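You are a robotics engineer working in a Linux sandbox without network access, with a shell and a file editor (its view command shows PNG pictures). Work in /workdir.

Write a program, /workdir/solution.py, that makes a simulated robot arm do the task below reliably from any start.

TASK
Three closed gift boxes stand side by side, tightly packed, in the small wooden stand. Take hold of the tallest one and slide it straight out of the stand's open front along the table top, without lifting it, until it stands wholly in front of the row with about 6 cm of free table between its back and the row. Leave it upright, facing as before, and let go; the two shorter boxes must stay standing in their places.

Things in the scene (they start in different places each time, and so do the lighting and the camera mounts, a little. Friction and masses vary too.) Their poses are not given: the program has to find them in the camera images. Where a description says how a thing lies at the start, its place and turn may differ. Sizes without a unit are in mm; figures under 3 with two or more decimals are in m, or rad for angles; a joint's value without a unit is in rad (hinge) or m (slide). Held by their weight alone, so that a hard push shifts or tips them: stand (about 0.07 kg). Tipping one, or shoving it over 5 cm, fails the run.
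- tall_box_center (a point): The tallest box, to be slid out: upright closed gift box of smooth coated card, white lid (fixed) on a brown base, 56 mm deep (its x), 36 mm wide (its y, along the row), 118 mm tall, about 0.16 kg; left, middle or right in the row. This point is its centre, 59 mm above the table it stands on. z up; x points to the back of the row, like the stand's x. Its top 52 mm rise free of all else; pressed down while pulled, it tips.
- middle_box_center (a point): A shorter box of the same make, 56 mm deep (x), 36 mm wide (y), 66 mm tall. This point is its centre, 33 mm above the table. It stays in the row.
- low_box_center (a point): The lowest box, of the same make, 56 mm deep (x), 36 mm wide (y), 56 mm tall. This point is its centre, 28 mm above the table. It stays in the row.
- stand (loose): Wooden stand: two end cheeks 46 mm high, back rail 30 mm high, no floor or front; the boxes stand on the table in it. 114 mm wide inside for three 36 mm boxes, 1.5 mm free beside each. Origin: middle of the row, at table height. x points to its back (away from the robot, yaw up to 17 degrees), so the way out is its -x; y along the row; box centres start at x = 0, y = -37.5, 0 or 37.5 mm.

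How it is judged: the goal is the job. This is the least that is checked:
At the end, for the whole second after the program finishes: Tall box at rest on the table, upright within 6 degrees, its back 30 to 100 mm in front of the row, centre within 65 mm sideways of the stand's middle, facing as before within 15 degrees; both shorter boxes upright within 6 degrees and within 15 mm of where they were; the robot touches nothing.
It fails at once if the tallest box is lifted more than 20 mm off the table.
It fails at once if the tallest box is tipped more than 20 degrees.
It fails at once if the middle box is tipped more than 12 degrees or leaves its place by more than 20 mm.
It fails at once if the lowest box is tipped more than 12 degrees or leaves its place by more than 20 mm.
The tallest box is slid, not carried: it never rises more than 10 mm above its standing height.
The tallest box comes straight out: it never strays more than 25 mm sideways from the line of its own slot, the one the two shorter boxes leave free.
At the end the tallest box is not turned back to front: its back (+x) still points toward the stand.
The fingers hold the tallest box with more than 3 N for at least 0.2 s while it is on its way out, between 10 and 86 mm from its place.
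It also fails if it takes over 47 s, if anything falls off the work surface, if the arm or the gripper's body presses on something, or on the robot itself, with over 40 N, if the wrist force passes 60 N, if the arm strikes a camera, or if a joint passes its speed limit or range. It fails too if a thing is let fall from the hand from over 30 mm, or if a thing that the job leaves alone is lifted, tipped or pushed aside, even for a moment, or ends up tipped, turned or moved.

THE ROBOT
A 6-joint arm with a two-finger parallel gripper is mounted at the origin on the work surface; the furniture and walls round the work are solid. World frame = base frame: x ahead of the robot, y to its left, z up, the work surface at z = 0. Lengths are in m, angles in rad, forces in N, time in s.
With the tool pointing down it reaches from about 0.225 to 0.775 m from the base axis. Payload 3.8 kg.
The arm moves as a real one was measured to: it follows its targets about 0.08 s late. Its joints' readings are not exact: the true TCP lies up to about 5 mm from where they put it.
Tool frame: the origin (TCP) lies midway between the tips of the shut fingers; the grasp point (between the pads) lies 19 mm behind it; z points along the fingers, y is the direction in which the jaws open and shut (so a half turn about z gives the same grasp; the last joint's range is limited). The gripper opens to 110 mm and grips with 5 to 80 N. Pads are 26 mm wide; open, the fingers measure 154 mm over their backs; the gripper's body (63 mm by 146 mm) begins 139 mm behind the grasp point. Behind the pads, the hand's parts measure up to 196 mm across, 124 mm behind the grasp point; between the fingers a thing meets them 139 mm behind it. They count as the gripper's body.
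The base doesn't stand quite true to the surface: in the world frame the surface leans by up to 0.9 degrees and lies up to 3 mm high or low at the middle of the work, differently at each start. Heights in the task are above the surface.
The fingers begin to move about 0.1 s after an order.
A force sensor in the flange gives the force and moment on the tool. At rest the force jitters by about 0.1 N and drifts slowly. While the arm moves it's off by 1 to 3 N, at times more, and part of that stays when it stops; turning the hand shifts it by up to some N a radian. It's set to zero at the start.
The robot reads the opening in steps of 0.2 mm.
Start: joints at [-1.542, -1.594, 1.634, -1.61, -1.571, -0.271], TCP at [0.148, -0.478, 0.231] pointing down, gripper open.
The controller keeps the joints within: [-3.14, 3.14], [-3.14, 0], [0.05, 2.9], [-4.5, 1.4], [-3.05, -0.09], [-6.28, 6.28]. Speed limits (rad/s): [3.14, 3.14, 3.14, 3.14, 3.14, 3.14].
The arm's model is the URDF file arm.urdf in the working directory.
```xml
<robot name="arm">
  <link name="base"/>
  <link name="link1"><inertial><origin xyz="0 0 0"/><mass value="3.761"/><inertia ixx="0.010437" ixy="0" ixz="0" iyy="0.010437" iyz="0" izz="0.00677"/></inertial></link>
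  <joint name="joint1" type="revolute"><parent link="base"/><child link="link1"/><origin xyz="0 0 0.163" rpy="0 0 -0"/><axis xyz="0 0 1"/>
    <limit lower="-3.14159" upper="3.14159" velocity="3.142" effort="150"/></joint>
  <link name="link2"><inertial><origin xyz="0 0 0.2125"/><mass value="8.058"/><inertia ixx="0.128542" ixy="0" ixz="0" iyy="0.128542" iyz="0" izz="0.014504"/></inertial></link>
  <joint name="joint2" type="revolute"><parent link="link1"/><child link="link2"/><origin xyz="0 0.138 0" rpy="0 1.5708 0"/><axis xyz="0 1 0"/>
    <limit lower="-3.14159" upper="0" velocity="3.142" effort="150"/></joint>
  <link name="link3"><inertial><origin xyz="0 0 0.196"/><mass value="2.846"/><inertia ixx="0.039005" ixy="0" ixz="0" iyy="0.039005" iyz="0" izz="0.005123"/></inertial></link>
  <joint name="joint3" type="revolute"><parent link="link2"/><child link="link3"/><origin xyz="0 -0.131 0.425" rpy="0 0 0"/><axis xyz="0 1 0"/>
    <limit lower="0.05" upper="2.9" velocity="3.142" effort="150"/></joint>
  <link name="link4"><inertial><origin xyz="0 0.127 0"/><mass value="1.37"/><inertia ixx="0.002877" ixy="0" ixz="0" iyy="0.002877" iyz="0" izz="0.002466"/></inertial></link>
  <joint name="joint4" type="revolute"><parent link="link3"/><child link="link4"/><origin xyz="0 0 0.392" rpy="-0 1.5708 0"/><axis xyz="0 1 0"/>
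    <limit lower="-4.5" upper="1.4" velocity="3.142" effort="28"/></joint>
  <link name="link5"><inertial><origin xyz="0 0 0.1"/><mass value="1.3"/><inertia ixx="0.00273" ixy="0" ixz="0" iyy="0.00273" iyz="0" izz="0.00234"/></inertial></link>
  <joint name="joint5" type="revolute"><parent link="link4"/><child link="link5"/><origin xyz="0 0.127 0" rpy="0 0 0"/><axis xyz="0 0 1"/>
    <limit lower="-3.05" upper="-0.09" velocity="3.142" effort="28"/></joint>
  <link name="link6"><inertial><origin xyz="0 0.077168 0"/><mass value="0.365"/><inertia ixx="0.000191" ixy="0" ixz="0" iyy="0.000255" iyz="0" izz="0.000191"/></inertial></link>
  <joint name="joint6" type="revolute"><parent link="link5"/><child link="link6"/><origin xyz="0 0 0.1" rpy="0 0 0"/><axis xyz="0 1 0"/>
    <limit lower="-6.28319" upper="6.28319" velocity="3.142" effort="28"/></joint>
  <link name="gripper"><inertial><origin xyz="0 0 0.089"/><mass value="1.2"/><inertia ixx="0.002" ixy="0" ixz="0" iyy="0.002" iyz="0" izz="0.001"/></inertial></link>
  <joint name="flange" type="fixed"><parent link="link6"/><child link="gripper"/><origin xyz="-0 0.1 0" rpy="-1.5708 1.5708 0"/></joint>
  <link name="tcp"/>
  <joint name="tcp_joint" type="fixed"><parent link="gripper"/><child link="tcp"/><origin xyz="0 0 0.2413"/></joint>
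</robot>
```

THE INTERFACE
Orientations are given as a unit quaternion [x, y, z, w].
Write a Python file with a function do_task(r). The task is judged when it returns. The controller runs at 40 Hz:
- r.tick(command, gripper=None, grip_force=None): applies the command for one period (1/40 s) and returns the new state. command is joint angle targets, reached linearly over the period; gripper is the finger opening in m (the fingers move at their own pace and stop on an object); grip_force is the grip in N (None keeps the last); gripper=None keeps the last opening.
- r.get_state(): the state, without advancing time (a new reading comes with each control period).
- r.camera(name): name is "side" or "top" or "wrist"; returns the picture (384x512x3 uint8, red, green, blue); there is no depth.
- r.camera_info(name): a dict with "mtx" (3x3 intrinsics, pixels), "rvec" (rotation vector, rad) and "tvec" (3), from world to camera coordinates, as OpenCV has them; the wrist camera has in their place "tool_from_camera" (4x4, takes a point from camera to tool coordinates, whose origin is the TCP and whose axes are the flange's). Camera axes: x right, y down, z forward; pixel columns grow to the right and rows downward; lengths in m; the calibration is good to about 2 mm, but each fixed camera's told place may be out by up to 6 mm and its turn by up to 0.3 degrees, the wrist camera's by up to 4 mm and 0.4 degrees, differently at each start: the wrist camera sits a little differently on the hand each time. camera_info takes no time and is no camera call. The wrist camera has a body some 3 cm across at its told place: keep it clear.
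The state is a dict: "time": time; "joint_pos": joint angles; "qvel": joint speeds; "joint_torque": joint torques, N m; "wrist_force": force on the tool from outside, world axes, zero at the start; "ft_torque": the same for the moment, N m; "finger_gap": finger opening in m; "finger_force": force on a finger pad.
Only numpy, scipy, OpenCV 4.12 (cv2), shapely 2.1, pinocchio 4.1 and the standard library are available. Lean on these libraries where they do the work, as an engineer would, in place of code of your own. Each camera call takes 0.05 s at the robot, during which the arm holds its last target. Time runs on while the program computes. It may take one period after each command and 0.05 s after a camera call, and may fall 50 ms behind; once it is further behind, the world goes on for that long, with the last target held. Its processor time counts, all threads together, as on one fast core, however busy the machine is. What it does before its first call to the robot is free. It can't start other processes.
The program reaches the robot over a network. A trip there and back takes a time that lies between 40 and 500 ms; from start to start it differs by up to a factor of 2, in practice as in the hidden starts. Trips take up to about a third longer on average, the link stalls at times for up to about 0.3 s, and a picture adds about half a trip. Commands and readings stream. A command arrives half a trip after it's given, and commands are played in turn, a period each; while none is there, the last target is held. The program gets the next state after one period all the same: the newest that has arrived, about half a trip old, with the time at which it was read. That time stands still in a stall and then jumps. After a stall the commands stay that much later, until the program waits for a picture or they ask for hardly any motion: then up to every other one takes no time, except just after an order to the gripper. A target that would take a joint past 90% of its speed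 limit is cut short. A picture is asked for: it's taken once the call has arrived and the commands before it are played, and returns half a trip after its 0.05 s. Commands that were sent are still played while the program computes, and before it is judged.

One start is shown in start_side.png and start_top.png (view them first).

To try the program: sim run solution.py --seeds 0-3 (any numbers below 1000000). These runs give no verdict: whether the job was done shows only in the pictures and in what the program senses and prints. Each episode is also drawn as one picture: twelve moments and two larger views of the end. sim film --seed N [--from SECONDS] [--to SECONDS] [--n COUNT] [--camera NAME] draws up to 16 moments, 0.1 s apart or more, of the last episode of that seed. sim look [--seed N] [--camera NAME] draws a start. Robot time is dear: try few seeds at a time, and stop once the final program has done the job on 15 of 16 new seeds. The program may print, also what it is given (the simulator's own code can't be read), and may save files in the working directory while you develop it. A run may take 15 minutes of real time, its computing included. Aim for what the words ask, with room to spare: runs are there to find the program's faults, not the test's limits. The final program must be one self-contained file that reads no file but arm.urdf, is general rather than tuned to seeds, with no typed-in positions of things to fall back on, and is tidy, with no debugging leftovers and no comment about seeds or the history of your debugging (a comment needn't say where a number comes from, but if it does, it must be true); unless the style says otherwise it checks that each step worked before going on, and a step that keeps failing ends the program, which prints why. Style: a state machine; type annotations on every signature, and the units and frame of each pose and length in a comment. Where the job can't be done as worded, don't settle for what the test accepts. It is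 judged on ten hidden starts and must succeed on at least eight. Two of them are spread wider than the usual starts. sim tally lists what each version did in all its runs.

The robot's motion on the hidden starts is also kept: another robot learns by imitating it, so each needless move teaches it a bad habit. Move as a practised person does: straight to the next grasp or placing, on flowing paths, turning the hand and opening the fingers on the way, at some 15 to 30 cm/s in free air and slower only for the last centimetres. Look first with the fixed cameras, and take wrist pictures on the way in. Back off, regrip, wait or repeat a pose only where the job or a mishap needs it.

View /workdir/start_side.png

View /workdir/start_top.png

```bash
cd /workdir; ls -la; sim --help; sim run --help; sim look --help; nproc; python -V
```

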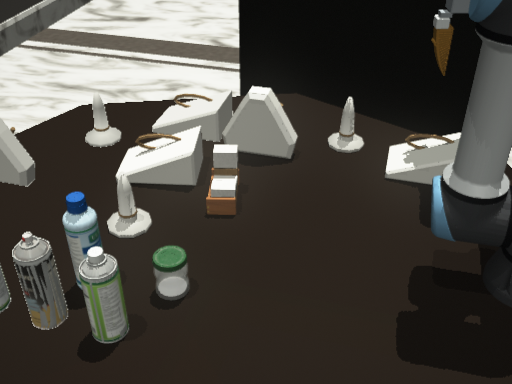

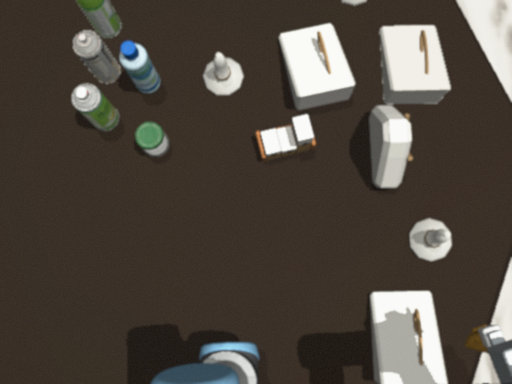

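```text
total 500
drwxr-xr-x  3 agent agent   4096 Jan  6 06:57 .
drwxr-xr-x 23 root  root    4096 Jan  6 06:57 ..
-rw-r--r--  1 agent agent   2853 Jan  1  1970 arm.urdf
drwxr-xr-x  2 agent agent   4096 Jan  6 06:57 pics
-rw-r--r--  1 agent agent 208841 Jan  1  1970 start_side.png
-rw-r--r--  1 agent agent 283868 Jan  1  1970 start_top.png
usage: sim [-h] {run,look,film,tally} ...

positional arguments:
  {run,look,film,tally}

options:
  -h, --help            show this help message and exit
usage: sim run [-h] [--seeds SEEDS] [--film] program

positional arguments:
  program

options:
  -h, --help     show this help message and exit
  --seeds SEEDS
  --film
usage: sim look [-h] [--seed SEED] [--camera CAMERA]

options:
  -h, --help       show this help message and exit
  --seed SEED
  --camera CAMERA
4
Python 3.13.15
```

```bash
cd /workdir; for s in 1 2 3 4 5 6; do sim look --seed $s; done; sim look --seed 1 --camera wrist; ls -la pics; sim tally
```

```text
picture: /workdir/pics/look_1.png
picture: /workdir/pics/look_2.png
picture: /workdir/pics/look_3.png
picture: /workdir/pics/look_4.png
picture: /workdir/pics/look_5.png
picture: /workdir/pics/look_6.png
picture: /workdir/pics/look_7.png
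total 1480
drwxr-xr-x 2 agent agent   4096 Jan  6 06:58 .
drwxr-xr-x 3 agent agent   4096 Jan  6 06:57 ..
-rw-r--r-- 1 agent agent 206684 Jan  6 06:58 look_1.png
-rw-r--r-- 1 agent agent 209690 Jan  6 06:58 look_2.png
-rw-r--r-- 1 agent agent 204750 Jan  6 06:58 look_3.png
-rw-r--r-- 1 agent agent 208626 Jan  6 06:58 look_4.png
-rw-r--r-- 1 agent agent 208398 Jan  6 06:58 look_5.png
-rw-r--r-- 1 agent agent 207811 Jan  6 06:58 look_6.png
-rw-r--r-- 1 agent agent 250937 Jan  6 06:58 look_7.png
no runs yet
```

```bash
cd /workdir; for s in 1 2 3 4 5 6; do sim look --seed $s --camera top; done; python -c "
import cv2,numpy as np
I=[cv2.imread(f'pics/look_{i}.png') for i in range(1,14)]
print(I[0].shape)
cv2.imwrite('a.png',np.vstack([np.hstack(I[0:3]),np.hstack(I[7:10]),np.hstack(I[3:6]),np.hstack(I[10:13])]))"
```

View /workdir/a.png

View /workdir/pics/look_7.png

```text
picture: /workdir/pics/look_8.png
picture: /workdir/pics/look_9.png
picture: /workdir/pics/look_10.png
picture: /workdir/pics/look_11.png
picture: /workdir/pics/look_12.png
picture: /workdir/pics/look_13.png
(384, 512, 3)
```

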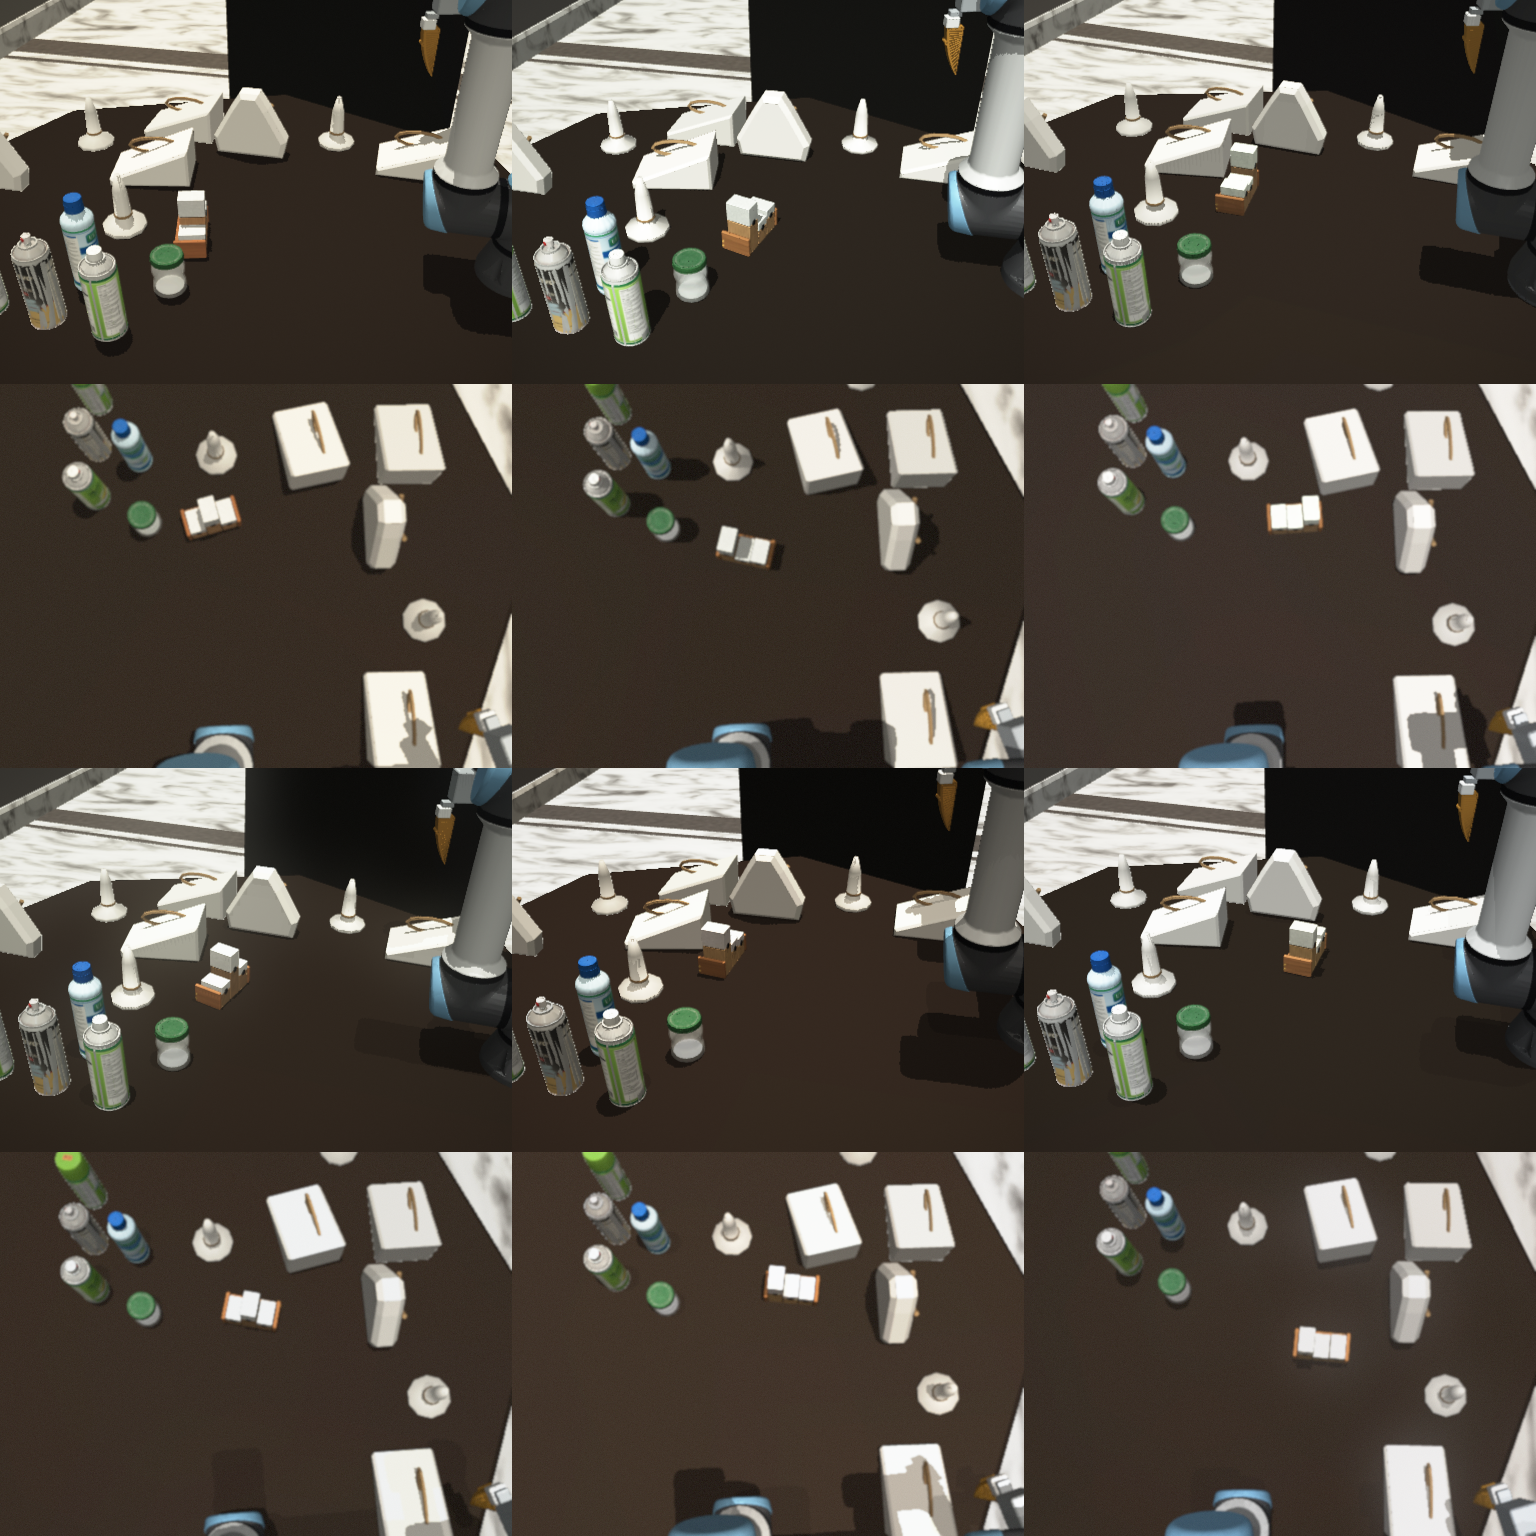

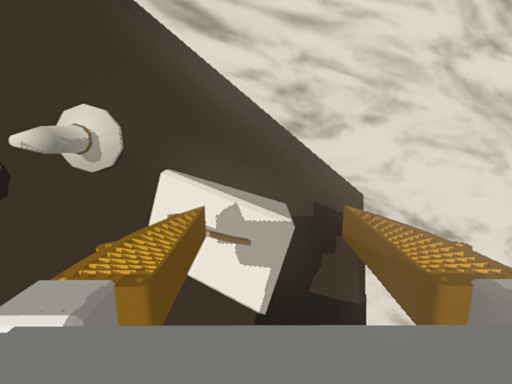

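```bash
cd /workdir; mkdir -p data; cat > grab.py <<'E'
import pickle, time, numpy as np
def do_task(r):
    d={}
    s=r.get_state(); print(s)
    for n in ("top","side","wrist"):
        d[n]=(r.camera(n), r.camera_info(n)); print(n, r.get_state()["time"], d[n][1])
    d['s']=s
    pickle.dump(d,open(f"data/g{int(time.time()*1000)}.pkl","wb"))
E
sim run grab.py --seeds 0-3; ls data
```

```text
seed 0: ran (1.84 s)
  peaks (forces smoothed over 0.04 s; joint_speed as a share of its limit): {'wrist_N': 0.02, 'joint_speed': 0.0}
  printed:
    {'time': 0.0, 'joint_pos': array([-1.5423  , -1.594308,  1.633812, -1.610304, -1.5708  , -0.271308]), 'qvel': array([ 6.70082633e-04, -1.03867392e-04, -1.70555911e-03,  2.09001825e-04,
           -1.15419417e-03,  6.40287632e-05]), 'joint_torque': array([-1.27129840e-01, -2.33191526e+01, -2.45840753e+01, -2.83230307e+00,
           -6.18844714e-03,  1.73550491e-03]), 'wrist_force': array([0., 0., 0.]), 'ft_torque': array([-5.24791348e-05, -7.38398192e-04,  4.46664746e-04]), 'finger_force': 0.0, 'finger_gap': 0.110556}
    top 0.1417 {'mtx': array([[567.21786253,   0.        , 264.77832744],
           [  0.        , 567.21786253, 178.15924227],
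           [  0.        ,   0.        ,   1.        ]]), 'rvec': array([ 2.10507647, -2.11623377,  0.20941423]), 'tvec': array([-0.05957234,  0.58607634,  1.26380457])}
    side 0.3167 {'mtx': array([[586.89307977,   0.        , 255.69123898],
           [  0.        , 586.89307977, 190.24413934],
           [  0.        ,   0.        ,   1.        ]]), 'rvec': array([ 0.32531585, -2.63966618,  1.41150874]), 'tvec': array([0.52433964, 0.1772693 , 1.17415989])}
    wrist 0.5 {'mtx': array([[286.37471648,   0.        , 257.17431878],
           [  0.        , 286.37471648, 192.75322249],
           [  0.        ,   0.        ,   1.        ]]), 'tool_from_camera': array([[-1.29743211e-03,  9.78923533e-01,  2.04222999e-01,
            -6.72044872e-02],
           [-9.99998965e-01, -1.14325629e-03, -8.72919695e-04,
             1.55314441e-02],
           [-6.21042404e-04, -2.04223920e-01,  9.78924004e-01,
            -2.23101051e-01],
           [ 0.00000000e+00,  0.00000000e+00,  0.00000000e+00,
             1.00000000e+00]])}
seed 1: ran (1.68 s)
  peaks (forces smoothed over 0.04 s; joint_speed as a share of its limit): {'wrist_N': 0.02, 'joint_speed': 0.0}
  printed:
    {'time': 0.0, 'joint_pos': array([-1.5423  , -1.594296,  1.6338  , -1.610304, -1.5708  , -0.271296]), 'qvel': array([-5.76089606e-04, -1.99535185e-05, -1.12075196e-03,  6.81951892e-05,
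            4.61457271e-04,  7.96084115e-04]), 'joint_torque': array([ 3.15004190e-01, -2.37003712e+01, -2.45483442e+01, -2.80837838e+00,
            3.10580316e-02,  3.97327363e-03]), 'wrist_force': array([0., 0., 0.]), 'ft_torque': array([0.00855846, 0.00570531, 0.00322492]), 'finger_force': 0.0, 'finger_gap': 0.110556}
    top 0.1 {'mtx': array([[567.21786253,   0.        , 264.77832744],
           [  0.        , 567.21786253, 178.15924227],
           [  0.        ,   0.        ,   1.        ]]), 'rvec': array([ 2.1164937 , -2.15621514,  0.18627507]), 'tvec': array([-0.06880166,  0.55558045,  1.27642444])}
    side 0.2333 {'mtx': array([[586.89307977,   0.        , 255.69123898],
           [  0.        , 586.89307977, 190.24413934],
           [  0.        ,   0.        ,   1.        ]]), 'rvec': array([ 0.31958065, -2.66968333,  1.41269629]), 'tvec': array([0.52302705, 0.17605505, 1.20147465])}
    wrist 0.3583 {'mtx': array([[286.37471648,   0.        , 257.17431878],
           [  0.        , 286.37471648, 192.75322249],
           [  0.        ,   0.        ,   1.        ]]), 'tool_from_camera': array([[-1.29743211e-03,  9.78923533e-01,  2.04222999e-01,
            -6.72038346e-02],
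           [-9.99998965e-01, -1.14325629e-03, -8.72919695e-04,
             1.55242625e-02],
           [-6.21042404e-04, -2.04223920e-01,  9.78924004e-01,
            -2.23099200e-01],
           [ 0.00000000e+00,  0.00000000e+00,  0.00000000e+00,
             1.00000000e+00]])}
seed 2: ran (1.79 s)
  peaks (forces smoothed over 0.04 s; joint_speed as a share of its limit): {'wrist_N': 0.03, 'joint_speed': 0.0}
  printed:
    {'time': 0.0, 'joint_pos': array([-1.542288, -1.594296,  1.6338  , -1.610304, -1.5708  , -0.271296]), 'qvel': array([-6.05866397e-05, -2.58240559e-04,  3.08022838e-04,  4.90396217e-04,
            6.28958798e-04, -8.34942807e-04]), 'joint_torque': array([-2.30328404e-01, -2.32437598e+01, -2.45909721e+01, -2.83740030e+00,
           -1.36242331e-02, -3.14237827e-03]), 'wrist_force': array([0., 0., 0.]), 'ft_torque': array([-0.00013138,  0.00124336,  0.00093761]), 'finger_force': 0.0, 'finger_gap': 0.110556}
    top 0.1333 {'mtx': array([[567.21786253,   0.        , 264.77832744],
           [  0.        , 567.21786253, 178.15924227],
           [  0.        ,   0.        ,   1.        ]]), 'rvec': array([ 2.07507924, -2.14001856,  0.19684325]), 'tvec': array([-0.05723602,  0.57162696,  1.28905865])}
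    side 0.2917 {'mtx': array([[586.89307977,   0.        , 255.69123898],
           [  0.        , 586.89307977, 190.24413934],
           [  0.        ,   0.        ,   1.        ]]), 'rvec': array([ 0.31808013, -2.6449873 ,  1.3808966 ]), 'tvec': array([0.55549685, 0.16743818, 1.17603626])}
    wrist 0.4583 {'mtx': array([[286.37471648,   0.        , 257.17431878],
           [  0.        , 286.37471648, 192.75322249],
           [  0.        ,   0.        ,   1.        ]]), 'tool_from_camera': array([[-1.29743211e-03,  9.78923533e-01,  2.04222999e-01,
            -6.72096755e-02],
           [-9.99998965e-01, -1.14325629e-03, -8.72919695e-04,
             1.55173968e-02],
           [-6.21042404e-04, -2.04223920e-01,  9.78924004e-01,
            -2.23096685e-01],
           [ 0.00000000e+00,  0.00000000e+00,  0.00000000e+00,
             1.00000000e+00]])}
seed 3: ran (1.88 s)
  peaks (forces smoothed over 0.04 s; joint_speed as a share of its limit): {'wrist_N': 0.02, 'joint_speed': 0.0}
  printed:
    {'time': 0.0, 'joint_pos': array([-1.5423  , -1.594296,  1.6338  , -1.610304, -1.570788, -0.271296]), 'qvel': array([-4.02264814e-04,  6.92083884e-04,  2.72902913e-05,  4.39102708e-04,
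           -1.54434582e-04, -4.25761912e-04]), 'joint_torque': array([-4.14644655e-01, -2.35243698e+01, -2.45669863e+01, -2.81532321e+00,
           -4.33706529e-02, -6.52785603e-04]), 'wrist_force': array([0., 0., 0.]), 'ft_torque': array([-0.0067376 ,  0.00105529,  0.00513624]), 'finger_force': 0.0, 'finger_gap': 0.110556}
    top 0.1417 {'mtx': array([[567.21786253,   0.        , 264.77832744],
           [  0.        , 567.21786253, 178.15924227],
           [  0.        ,   0.        ,   1.        ]]), 'rvec': array([ 2.09733175, -2.12510995,  0.20533402]), 'tvec': array([-0.06737739,  0.56675577,  1.27911686])}
    side 0.3417 {'mtx': array([[586.89307977,   0.        , 255.69123898],
           [  0.        , 586.89307977, 190.24413934],
           [  0.        ,   0.        ,   1.        ]]), 'rvec': array([ 0.39520022, -2.63992765,  1.39589474]), 'tvec': array([0.53049372, 0.1828517 , 1.16893227])}
    wrist 0.5333 {'mtx': array([[286.37471648,   0.        , 257.17431878],
           [  0.        , 286.37471648, 192.75322249],
           [  0.        ,   0.        ,   1.        ]]), 'tool_from_camera': array([[-1.29743211e-03,  9.78923533e-01,  2.04222999e-01,
            -6.72043614e-02],
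           [-9.99998965e-01, -1.14325629e-03, -8.72919695e-04,
             1.55275185e-02],
           [-6.21042404e-04, -2.04223920e-01,  9.78924004e-01,
            -2.23100018e-01],
           [ 0.00000000e+00,  0.00000000e+00,  0.00000000e+00,
             1.00000000e+00]])}
4 run
g1799218725375.pkl
g1799218725517.pkl
g1799218725556.pkl
g1799218725861.pkl
```

```bash
cd /workdir; cat > v.py <<'E'
import pickle,glob,cv2,numpy as np, pinocchio as pin
rows=[]
for f in sorted(glob.glob('data/g*.pkl')):
    d=pickle.load(open(f,'rb'))
    row=[]
    for n in('top','side'):
        im,ci=d[n]
        R=cv2.Rodrigues(ci['rvec'])[0]; print(n,(-R.T@ci['tvec']).round(3),R[2].round(2))
        p=cv2.projectPoints(np.array([[.56,-.02,.05]]),ci['rvec'],ci['tvec'],ci['mtx'],None)[0].ravel().astype(int)
        row.append(cv2.resize(im[p[1]-50:p[1]+50,p[0]-75:p[0]+75,::-1],None,fx=5,fy=5,interpolation=cv2.INTER_CUBIC))
    rows.append(np.hstack(row))
cv2.imwrite('a.png',np.vstack(rows))
im,ci=d['top'];R=cv2.Rodrigues(ci['rvec'])[0];C=-R.T@ci['tvec']
for nm,u,z in [('jar',(152,138),.07),('cone',(223,65),.05),('bust',(395,125),.12),('wedge',(320,100),.05),('cone2',(430,238),.05),('spray',(88,97),.17),('bottle',(128,49),.18)]:
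    ray=R.T@np.linalg.inv(ci['mtx'])@[*u,1];print(nm,(C+ray*(z-C[2])/ray[2]).round(3))
m=pin.buildModelFromUrdf('arm.urdf');dd=m.createData();pin.framesForwardKinematics(m,dd,d['s']['joint_pos']);print(dd.oMf[m.getFrameId('tcp')])
E
python v.py
```

View /workdir/a.png

```text
top [ 0.299 -0.092  1.376] [ 0.2   0.01 -0.98]
side [0.298 0.978 0.821] [ 0.22 -0.79 -0.57]
top [ 0.333 -0.069  1.352] [ 0.17 -0.01 -0.99]
side [0.305 0.992 0.819] [ 0.19 -0.8  -0.56]
top [ 0.297 -0.084  1.366] [ 0.2   0.01 -0.98]
side [0.265 0.981 0.806] [ 0.23 -0.79 -0.56]
top [ 0.317 -0.071  1.356] [ 0.2   0.01 -0.98]
side [0.278 0.98  0.805] [ 0.22 -0.8  -0.55]
jar [0.682 0.202 0.07 ]
cone [0.872 0.039 0.05 ]
bust [ 0.695 -0.359  0.12 ]
wedge [ 0.78  -0.197  0.05 ]
cone2 [ 0.445 -0.441  0.05 ]
spray [0.748 0.326 0.17 ]
bottle [0.856 0.24  0.18 ]
  R =
    -0.29533     0.955395 -2.67009e-07
    0.955395      0.29533  4.65186e-06
 4.52322e-06  1.11873e-06           -1
  p =   0.14767 -0.477689  0.231099
```

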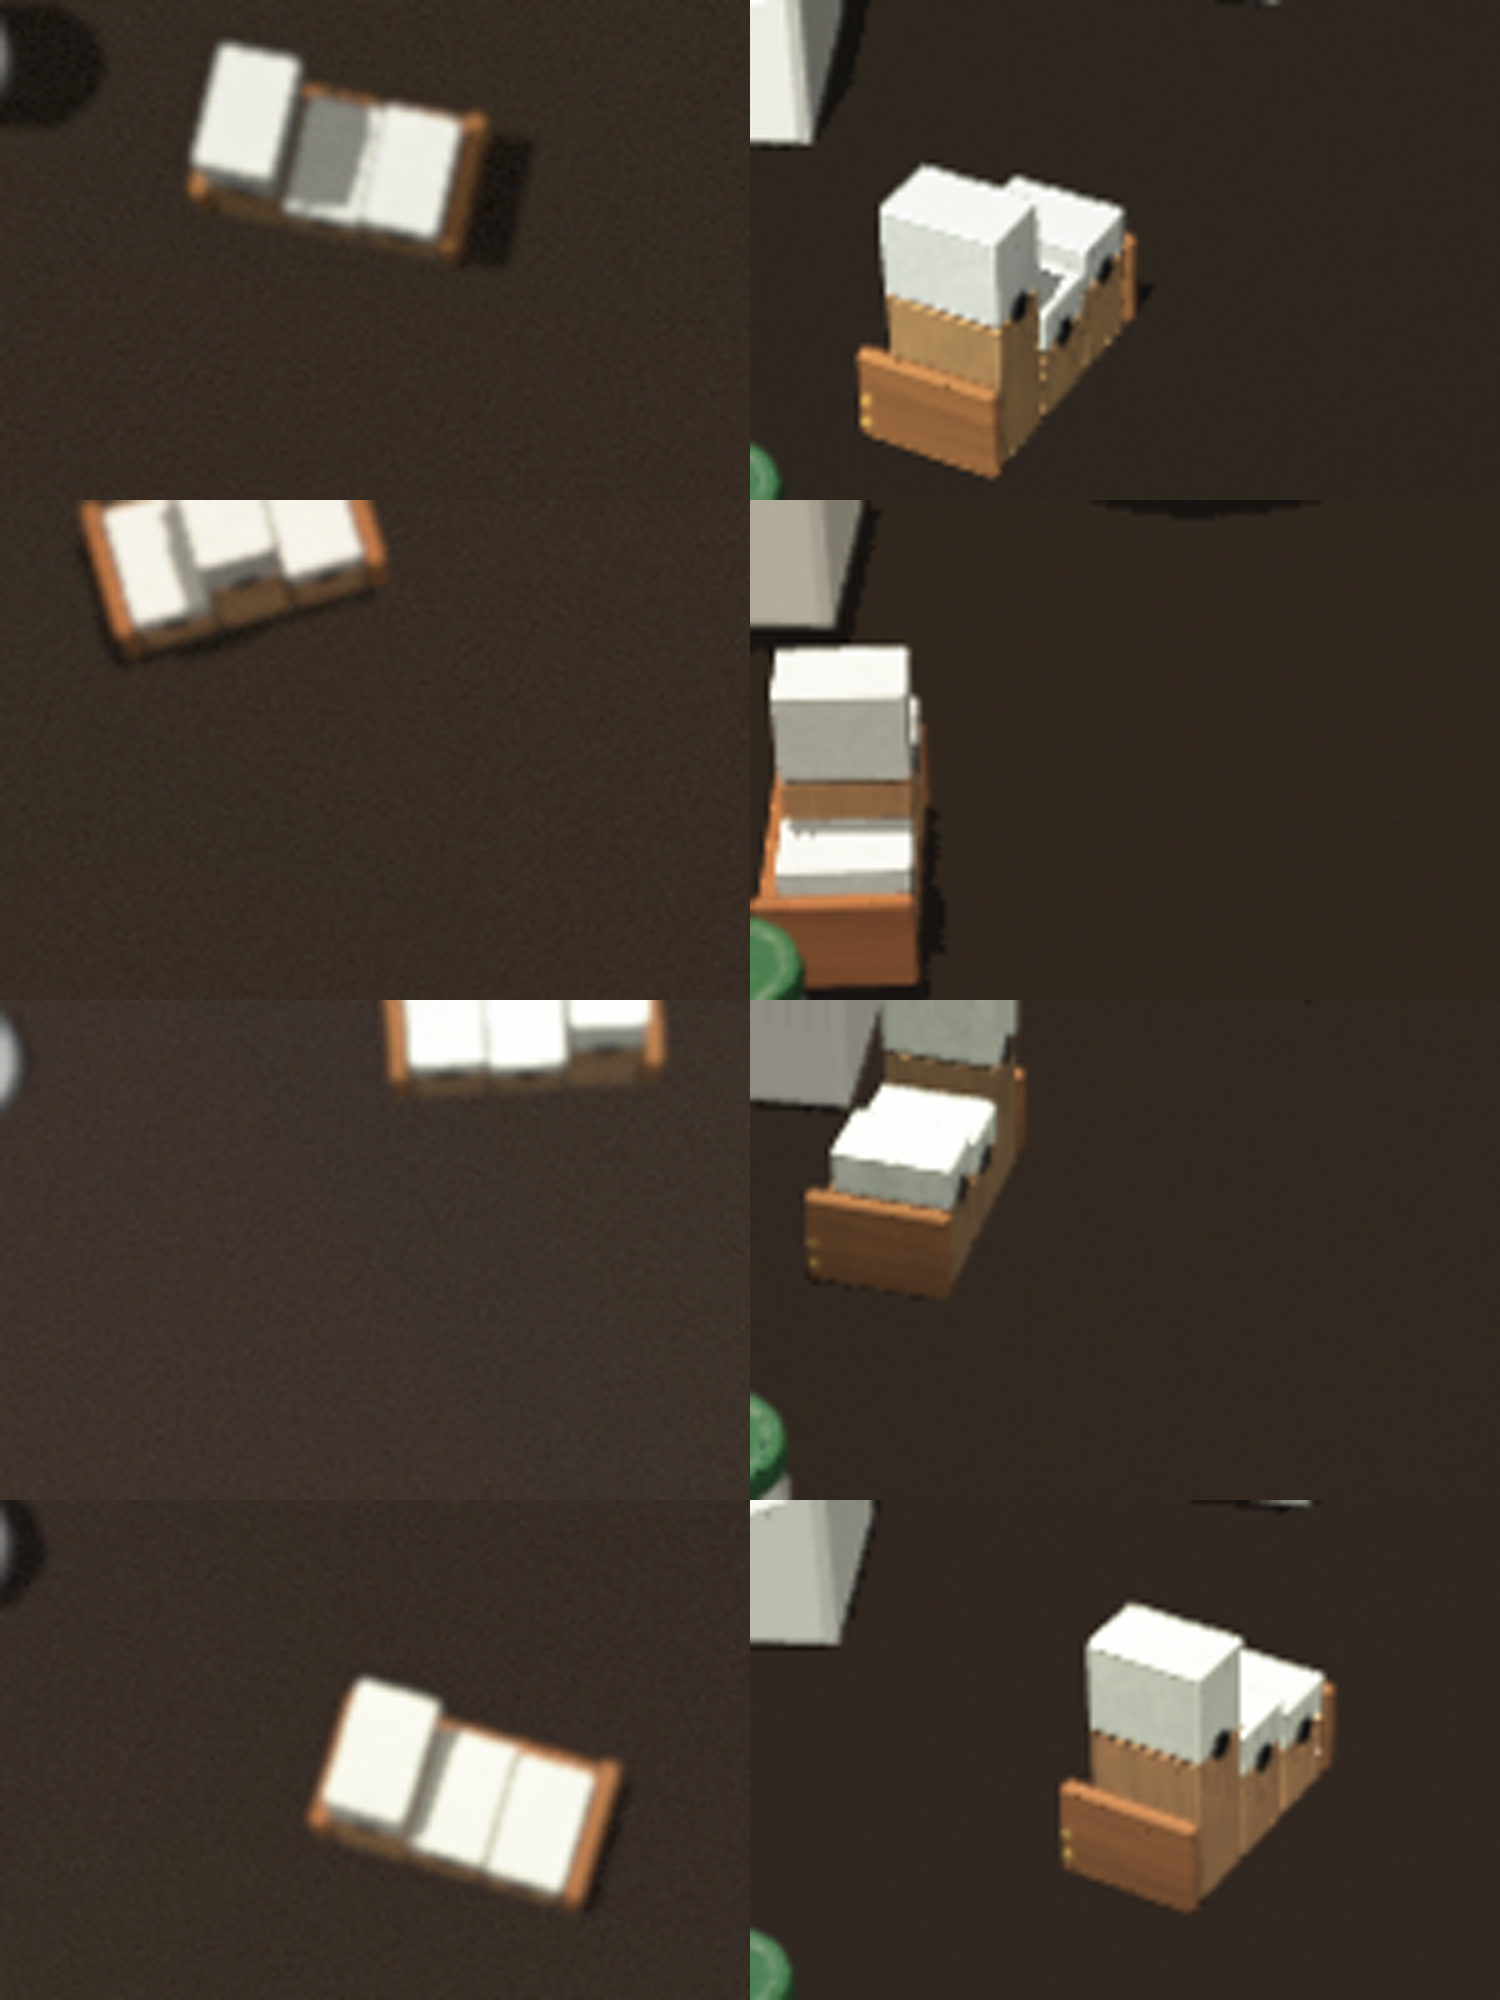

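```bash
cd /workdir; for s in $(seq 7 30); do sim look --seed $s --camera top; sim look --seed $s --camera side; done >/dev/null; ls pics | wc -l
cat > v.py <<'E'
import cv2,numpy as np
I=[cv2.imread(f'pics/look_{i}.png')[50:250,130:386] for i in range(14,62,2)]
cv2.imwrite('a.png',np.vstack([np.hstack(I[i:i+6]) for i in range(0,24,6)]))
import pickle,glob
for f in sorted(glob.glob('data/g*.pkl')):
    d=pickle.load(open(f,'rb'))
    for n in('top','side'):
        im,ci=d[n]
        p=cv2.projectPoints(np.array([[.60,-.0,.05]]),ci['rvec'],ci['tvec'],ci['mtx'],None)[0].ravel().astype(int)
        c=im[p[1]-45:p[1]+45,p[0]-55:p[0]+55].reshape(-1,3).astype('f4')
        _,l,k=cv2.kmeans(c,8,None,(3,30,.5),3,cv2.KMEANS_PP_CENTERS);print(n,[tuple(int(a) for a in x) for x in k[np.argsort(k[:,0])]])
E
python v.py
```

View /workdir/a.png

```text
61
top [(29, 24, 19), (52, 42, 33), (81, 63, 46), (108, 94, 79), (132, 129, 121), (165, 163, 153), (205, 203, 191), (235, 235, 227)]
side [(44, 38, 31), (97, 78, 54), (123, 129, 117), (148, 101, 60), (173, 174, 161), (180, 137, 87), (214, 218, 207), (242, 243, 237)]
top [(54, 43, 34), (94, 70, 49), (115, 108, 97), (161, 150, 136), (174, 114, 73), (198, 188, 171), (226, 220, 204), (244, 241, 231)]
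side [(25, 20, 17), (47, 38, 30), (102, 125, 93), (107, 71, 44), (138, 100, 67), (166, 161, 147), (195, 127, 78), (247, 245, 238)]
top [(60, 49, 42), (89, 71, 52), (111, 99, 85), (149, 145, 131), (174, 122, 79), (192, 186, 169), (229, 229, 216), (252, 252, 248)]
side [(48, 39, 32), (81, 56, 36), (93, 75, 52), (102, 121, 92), (142, 143, 130), (175, 122, 75), (205, 208, 189), (252, 252, 249)]
top [(54, 44, 37), (98, 74, 53), (127, 108, 88), (155, 145, 128), (175, 124, 84), (196, 185, 162), (226, 223, 203), (248, 247, 237)]
side [(48, 39, 32), (113, 131, 107), (117, 84, 55), (144, 108, 72), (162, 163, 147), (188, 190, 174), (197, 137, 86), (251, 251, 246)]
```

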